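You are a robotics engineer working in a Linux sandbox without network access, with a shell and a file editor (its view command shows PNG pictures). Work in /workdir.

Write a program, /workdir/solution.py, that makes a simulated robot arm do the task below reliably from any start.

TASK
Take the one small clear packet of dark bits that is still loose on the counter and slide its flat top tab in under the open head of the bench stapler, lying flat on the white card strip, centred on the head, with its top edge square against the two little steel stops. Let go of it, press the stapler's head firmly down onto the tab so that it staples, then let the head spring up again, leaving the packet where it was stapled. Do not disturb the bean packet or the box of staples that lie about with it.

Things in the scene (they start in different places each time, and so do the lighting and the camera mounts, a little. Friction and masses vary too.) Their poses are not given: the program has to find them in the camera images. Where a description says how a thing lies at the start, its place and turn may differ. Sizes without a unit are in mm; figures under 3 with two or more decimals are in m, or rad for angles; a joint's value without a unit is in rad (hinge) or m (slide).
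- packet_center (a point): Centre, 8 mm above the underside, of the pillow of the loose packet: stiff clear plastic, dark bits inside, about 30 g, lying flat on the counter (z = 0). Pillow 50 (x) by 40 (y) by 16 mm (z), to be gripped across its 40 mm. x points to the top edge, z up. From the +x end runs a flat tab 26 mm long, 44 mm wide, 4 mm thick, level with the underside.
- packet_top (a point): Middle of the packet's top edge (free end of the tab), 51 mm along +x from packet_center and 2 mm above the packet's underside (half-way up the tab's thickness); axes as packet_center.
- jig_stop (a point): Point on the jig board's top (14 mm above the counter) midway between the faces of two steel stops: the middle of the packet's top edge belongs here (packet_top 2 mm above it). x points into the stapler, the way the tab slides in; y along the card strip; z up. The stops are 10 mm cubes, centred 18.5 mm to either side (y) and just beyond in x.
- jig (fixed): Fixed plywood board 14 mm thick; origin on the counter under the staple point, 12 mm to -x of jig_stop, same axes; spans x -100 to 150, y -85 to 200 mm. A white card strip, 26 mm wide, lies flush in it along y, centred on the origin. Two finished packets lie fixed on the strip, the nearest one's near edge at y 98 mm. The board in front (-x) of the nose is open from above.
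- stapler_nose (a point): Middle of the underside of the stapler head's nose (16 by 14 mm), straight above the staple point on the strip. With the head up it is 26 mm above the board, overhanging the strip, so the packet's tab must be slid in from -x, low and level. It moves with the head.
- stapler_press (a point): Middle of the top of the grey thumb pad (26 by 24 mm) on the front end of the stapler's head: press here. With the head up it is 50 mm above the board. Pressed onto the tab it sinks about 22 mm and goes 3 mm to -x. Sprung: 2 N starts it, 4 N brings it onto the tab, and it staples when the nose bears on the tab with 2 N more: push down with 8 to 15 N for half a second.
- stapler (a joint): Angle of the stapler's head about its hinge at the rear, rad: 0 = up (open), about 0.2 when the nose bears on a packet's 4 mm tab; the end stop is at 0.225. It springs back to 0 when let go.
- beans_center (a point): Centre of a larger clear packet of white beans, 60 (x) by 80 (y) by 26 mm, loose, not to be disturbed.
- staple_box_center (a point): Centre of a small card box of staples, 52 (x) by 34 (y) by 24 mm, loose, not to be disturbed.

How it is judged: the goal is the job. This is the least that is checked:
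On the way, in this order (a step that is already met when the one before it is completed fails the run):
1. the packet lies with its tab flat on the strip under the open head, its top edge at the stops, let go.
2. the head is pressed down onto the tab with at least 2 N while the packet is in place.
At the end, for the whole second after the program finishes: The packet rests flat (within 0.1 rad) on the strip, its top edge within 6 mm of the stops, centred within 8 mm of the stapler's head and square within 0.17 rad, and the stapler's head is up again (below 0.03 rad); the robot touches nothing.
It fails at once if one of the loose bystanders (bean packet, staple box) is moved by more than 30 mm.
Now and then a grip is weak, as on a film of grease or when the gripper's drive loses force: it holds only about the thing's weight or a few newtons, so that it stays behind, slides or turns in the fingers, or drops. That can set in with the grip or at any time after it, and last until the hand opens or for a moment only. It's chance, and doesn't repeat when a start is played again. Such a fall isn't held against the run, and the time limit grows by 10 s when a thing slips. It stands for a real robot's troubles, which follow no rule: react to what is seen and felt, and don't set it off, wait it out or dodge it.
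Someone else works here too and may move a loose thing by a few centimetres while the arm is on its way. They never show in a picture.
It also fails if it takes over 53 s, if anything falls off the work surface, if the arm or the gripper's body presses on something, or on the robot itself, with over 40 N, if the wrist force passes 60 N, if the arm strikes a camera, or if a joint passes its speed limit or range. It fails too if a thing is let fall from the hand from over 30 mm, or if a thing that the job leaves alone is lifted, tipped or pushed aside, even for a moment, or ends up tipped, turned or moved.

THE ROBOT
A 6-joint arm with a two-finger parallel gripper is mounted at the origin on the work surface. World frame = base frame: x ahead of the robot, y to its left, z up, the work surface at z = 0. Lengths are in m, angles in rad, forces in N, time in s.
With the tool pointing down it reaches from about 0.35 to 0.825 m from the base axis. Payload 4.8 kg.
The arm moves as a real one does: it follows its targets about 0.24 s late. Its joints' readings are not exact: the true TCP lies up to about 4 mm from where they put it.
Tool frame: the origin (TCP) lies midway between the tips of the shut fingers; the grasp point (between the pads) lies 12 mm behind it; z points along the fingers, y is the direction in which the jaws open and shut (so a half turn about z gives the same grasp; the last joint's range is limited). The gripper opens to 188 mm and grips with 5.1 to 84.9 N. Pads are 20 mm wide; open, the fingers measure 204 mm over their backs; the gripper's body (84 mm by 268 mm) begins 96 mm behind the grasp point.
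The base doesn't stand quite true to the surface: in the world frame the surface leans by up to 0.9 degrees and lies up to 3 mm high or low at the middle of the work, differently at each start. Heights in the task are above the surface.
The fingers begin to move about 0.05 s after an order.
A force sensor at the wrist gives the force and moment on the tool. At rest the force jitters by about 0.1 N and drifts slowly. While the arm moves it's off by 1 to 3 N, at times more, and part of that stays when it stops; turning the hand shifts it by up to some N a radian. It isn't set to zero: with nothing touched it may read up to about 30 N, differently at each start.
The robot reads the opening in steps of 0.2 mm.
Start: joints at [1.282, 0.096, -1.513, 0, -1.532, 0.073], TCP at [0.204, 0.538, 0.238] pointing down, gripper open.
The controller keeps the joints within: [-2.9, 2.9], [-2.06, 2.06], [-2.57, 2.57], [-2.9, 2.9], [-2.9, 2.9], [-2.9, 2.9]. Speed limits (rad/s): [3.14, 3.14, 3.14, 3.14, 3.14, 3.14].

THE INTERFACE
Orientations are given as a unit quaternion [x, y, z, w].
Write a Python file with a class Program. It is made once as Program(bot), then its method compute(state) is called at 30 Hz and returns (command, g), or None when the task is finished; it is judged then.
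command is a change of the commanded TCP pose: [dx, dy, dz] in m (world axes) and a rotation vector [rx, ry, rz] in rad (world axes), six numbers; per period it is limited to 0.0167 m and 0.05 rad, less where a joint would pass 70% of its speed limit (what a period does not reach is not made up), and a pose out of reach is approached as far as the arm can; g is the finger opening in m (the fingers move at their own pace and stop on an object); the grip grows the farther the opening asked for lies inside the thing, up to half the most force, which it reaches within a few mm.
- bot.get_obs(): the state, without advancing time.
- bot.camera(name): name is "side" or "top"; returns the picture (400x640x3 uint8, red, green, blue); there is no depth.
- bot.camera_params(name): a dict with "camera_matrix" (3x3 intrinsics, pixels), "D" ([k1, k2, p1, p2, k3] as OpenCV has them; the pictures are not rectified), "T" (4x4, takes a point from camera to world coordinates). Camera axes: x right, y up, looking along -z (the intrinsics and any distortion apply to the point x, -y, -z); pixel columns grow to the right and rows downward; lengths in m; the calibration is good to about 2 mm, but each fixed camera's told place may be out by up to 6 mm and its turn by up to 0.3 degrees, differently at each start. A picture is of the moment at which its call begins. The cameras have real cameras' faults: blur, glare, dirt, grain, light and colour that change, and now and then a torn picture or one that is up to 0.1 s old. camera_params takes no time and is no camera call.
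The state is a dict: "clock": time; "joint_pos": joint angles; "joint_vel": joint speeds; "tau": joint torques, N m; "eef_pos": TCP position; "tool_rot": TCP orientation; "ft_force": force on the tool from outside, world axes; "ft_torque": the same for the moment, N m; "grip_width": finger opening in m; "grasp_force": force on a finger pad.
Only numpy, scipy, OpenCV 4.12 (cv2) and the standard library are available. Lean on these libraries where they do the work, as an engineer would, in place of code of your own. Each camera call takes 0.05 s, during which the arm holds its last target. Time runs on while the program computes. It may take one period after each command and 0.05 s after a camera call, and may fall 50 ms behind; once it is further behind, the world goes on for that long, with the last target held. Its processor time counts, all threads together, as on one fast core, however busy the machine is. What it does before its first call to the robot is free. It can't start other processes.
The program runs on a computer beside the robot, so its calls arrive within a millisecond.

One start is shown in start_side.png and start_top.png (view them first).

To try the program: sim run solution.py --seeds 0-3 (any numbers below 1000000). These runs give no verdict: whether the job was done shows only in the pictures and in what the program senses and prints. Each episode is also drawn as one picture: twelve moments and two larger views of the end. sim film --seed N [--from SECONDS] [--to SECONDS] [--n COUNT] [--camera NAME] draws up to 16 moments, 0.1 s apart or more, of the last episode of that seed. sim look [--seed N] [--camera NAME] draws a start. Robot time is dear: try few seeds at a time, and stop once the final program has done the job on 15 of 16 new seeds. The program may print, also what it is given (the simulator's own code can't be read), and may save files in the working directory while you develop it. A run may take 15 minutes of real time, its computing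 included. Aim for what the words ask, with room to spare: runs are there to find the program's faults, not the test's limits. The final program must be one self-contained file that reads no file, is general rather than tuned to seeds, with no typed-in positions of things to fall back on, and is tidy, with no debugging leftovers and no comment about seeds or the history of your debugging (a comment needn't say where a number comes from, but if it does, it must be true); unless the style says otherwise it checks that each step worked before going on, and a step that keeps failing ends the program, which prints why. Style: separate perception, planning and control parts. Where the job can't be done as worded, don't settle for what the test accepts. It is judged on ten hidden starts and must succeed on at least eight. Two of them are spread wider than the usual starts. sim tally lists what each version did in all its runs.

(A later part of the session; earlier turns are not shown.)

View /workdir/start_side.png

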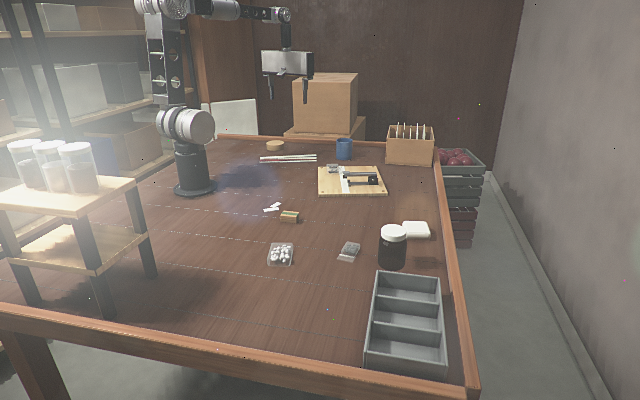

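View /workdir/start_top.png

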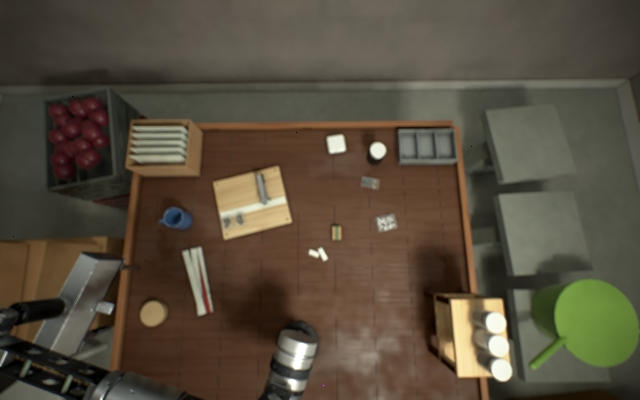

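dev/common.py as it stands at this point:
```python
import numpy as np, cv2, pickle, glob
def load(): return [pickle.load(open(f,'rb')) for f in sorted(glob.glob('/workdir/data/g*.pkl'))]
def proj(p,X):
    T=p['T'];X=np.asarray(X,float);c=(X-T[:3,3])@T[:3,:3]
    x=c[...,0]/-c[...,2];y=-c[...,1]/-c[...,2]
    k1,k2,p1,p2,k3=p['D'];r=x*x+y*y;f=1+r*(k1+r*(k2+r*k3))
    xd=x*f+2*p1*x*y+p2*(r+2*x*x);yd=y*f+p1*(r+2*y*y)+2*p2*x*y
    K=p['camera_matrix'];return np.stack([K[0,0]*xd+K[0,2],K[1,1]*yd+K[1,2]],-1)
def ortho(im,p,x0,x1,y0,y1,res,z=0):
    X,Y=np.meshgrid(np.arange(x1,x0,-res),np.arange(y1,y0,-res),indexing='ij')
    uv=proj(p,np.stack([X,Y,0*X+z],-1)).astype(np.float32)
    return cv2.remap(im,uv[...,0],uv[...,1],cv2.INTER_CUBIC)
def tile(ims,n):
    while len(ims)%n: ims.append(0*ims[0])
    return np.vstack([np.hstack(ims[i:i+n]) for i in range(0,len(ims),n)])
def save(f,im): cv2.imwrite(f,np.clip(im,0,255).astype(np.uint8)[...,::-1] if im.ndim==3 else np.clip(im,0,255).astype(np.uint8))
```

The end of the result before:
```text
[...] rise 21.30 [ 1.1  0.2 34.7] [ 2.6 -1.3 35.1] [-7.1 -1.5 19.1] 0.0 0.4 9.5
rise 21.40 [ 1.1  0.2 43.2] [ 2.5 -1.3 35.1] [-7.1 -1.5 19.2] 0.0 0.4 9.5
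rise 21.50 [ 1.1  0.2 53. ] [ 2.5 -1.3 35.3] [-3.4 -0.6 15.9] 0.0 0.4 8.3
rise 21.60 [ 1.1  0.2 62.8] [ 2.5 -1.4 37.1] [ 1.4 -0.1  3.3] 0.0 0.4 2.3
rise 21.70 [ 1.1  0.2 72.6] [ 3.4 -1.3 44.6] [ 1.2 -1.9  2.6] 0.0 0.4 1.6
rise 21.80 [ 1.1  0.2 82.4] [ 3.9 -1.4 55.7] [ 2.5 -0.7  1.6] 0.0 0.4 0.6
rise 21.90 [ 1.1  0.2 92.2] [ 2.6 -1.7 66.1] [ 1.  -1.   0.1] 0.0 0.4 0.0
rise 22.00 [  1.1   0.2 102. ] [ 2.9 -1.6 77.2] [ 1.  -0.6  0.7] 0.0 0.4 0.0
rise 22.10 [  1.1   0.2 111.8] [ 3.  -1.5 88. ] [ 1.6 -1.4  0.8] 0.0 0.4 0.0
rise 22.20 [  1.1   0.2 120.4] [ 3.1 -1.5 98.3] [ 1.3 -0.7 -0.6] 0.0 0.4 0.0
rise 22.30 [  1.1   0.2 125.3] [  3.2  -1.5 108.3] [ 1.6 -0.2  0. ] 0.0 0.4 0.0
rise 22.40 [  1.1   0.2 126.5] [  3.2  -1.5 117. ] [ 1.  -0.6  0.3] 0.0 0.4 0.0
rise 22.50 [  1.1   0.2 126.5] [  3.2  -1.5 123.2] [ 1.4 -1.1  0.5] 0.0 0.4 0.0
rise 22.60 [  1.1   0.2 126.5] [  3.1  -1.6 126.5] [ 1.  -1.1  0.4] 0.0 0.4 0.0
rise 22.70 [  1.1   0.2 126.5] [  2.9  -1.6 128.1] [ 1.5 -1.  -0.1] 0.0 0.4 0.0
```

View /workdir/pics/film_25_0.png

```bash
cd /workdir/dev; sed -n '1,6p' l1.py > l2.py; cat >> l2.py <<'E'
from common import save,tile
save('/tmp/a.png',tile([pics[k][n] for k in('board','pad','high') for n in('top','side')],2))
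for k in range(0,len(log),40):
    st=log[k][1];print(log[k][0],Rotation.from_quat(st['tool_rot']).as_matrix()[:,2].round(4),st['joint_pos'].round(3),round(log[k][4],3))
E
python3 l2.py
```

View /tmp/a.png

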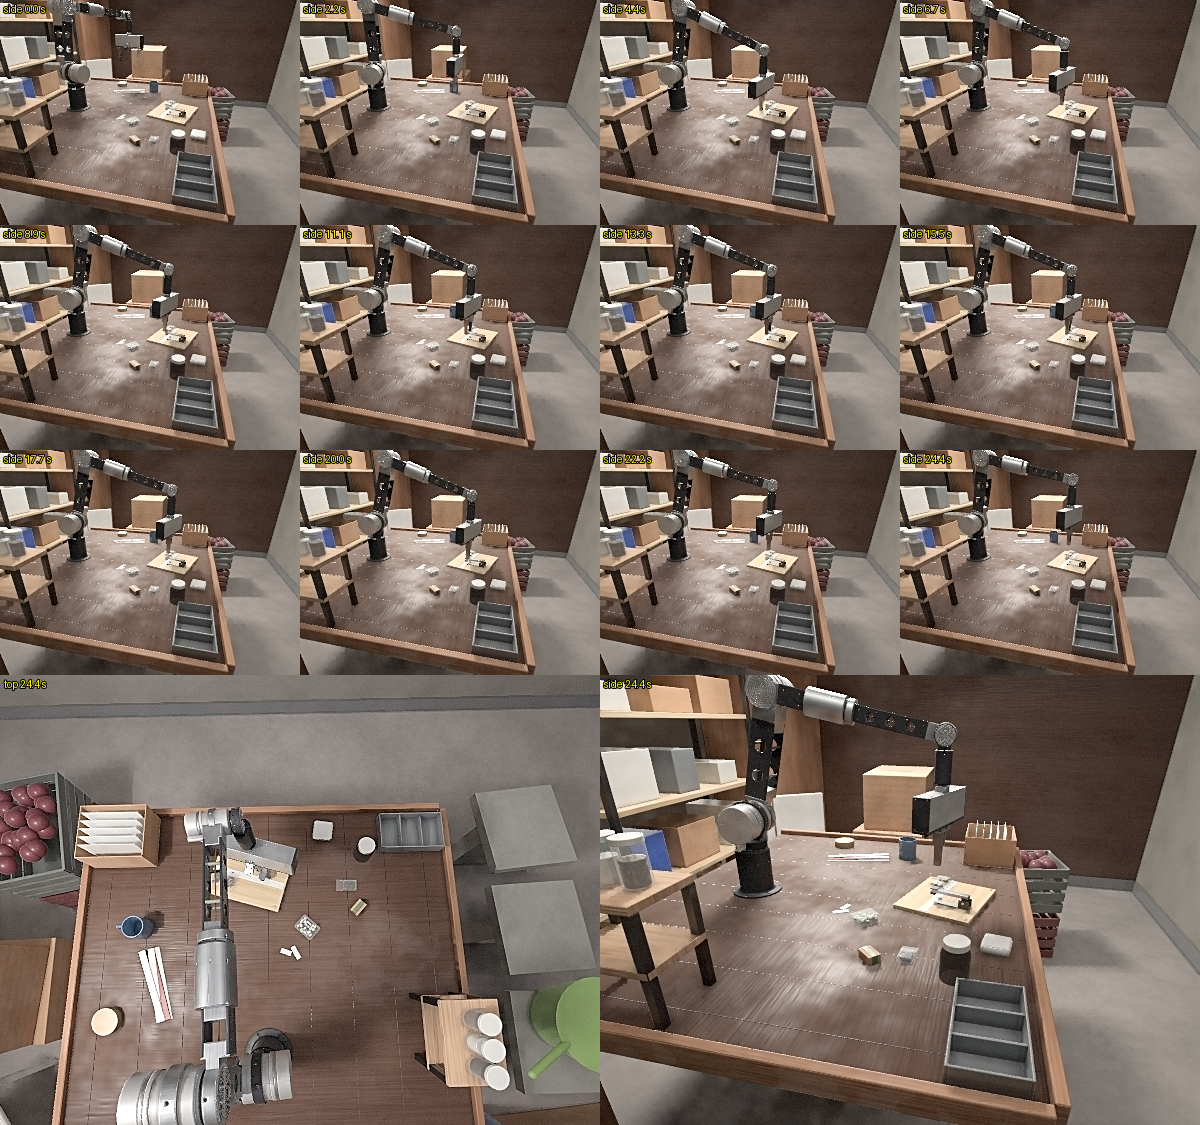

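```text
go [-4.7e-03  4.0e-04 -1.0e+00] [ 1.282  0.101 -1.513  0.005 -1.528  0.073] 1.205
go [ 0.0022  0.0043 -1.    ] [ 0.684 -0.122 -1.855  0.002 -1.404  0.262] 0.201
go [ 2.7e-03  2.0e-04 -1.0e+00] [ 0.127  0.188 -1.741 -0.    -1.21   0.42 ] -0.295
z [-1.e-04 -2.e-04 -1.e+00] [ 0.126  0.225 -1.774 -0.    -1.142  0.42 ] -0.295
zb [ 8.e-04  8.e-04 -1.e+00] [ 1.270e-01  1.930e-01 -1.748e+00  1.000e-03 -1.199e+00  4.210e-01] -0.295
x [ 1.e-04  6.e-04 -1.e+00] [ 1.200e-01  2.070e-01 -1.720e+00  1.000e-03 -1.215e+00  4.140e-01] -0.295
x [-7.8e-03 -8.0e-04 -1.0e+00] [ 0.111  0.244 -1.677  0.    -1.229  0.404] -0.295
xb [ 6.e-04  1.e-04 -1.e+00] [ 0.114  0.227 -1.696  0.    -1.217  0.408] -0.295
y [ 0.  0. -1.] [ 0.095  0.299 -1.622  0.    -1.221  0.39 ] -0.295
y [-0.0018 -0.001  -1.    ] [ 9.300e-02  2.990e-01 -1.622e+00 -1.000e-03 -1.222e+00  3.890e-01] -0.295
y [-0.0016 -0.0011 -1.    ] [ 9.400e-02  2.990e-01 -1.622e+00 -1.000e-03 -1.222e+00  3.890e-01] -0.295
y2 [-5.e-04 -6.e-04 -1.e+00] [ 9.400e-02  3.000e-01 -1.621e+00 -1.000e-03 -1.221e+00  3.900e-01] -0.295
up [-3.4e-03  2.0e-04 -1.0e+00] [ 9.500e-02  2.930e-01 -1.609e+00  1.000e-03 -1.243e+00  3.910e-01] -0.295
press [ 3.7e-03  9.0e-04 -1.0e+00] [ 9.600e-02  2.760e-01 -1.593e+00  1.000e-03 -1.269e+00  3.900e-01] -0.295
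press [-0.0034 -0.     -1.    ] [ 0.096  0.294 -1.616  0.    -1.235  0.389] -0.295
press [-9.e-04 -1.e-04 -1.e+00] [ 0.096  0.309 -1.63  -0.    -1.203  0.39 ] -0.295
rise [ 2.e-04 -9.e-04 -1.e+00] [ 9.600e-02  2.570e-01 -1.563e+00 -1.000e-03 -1.321e+00  3.900e-01] -0.295
```

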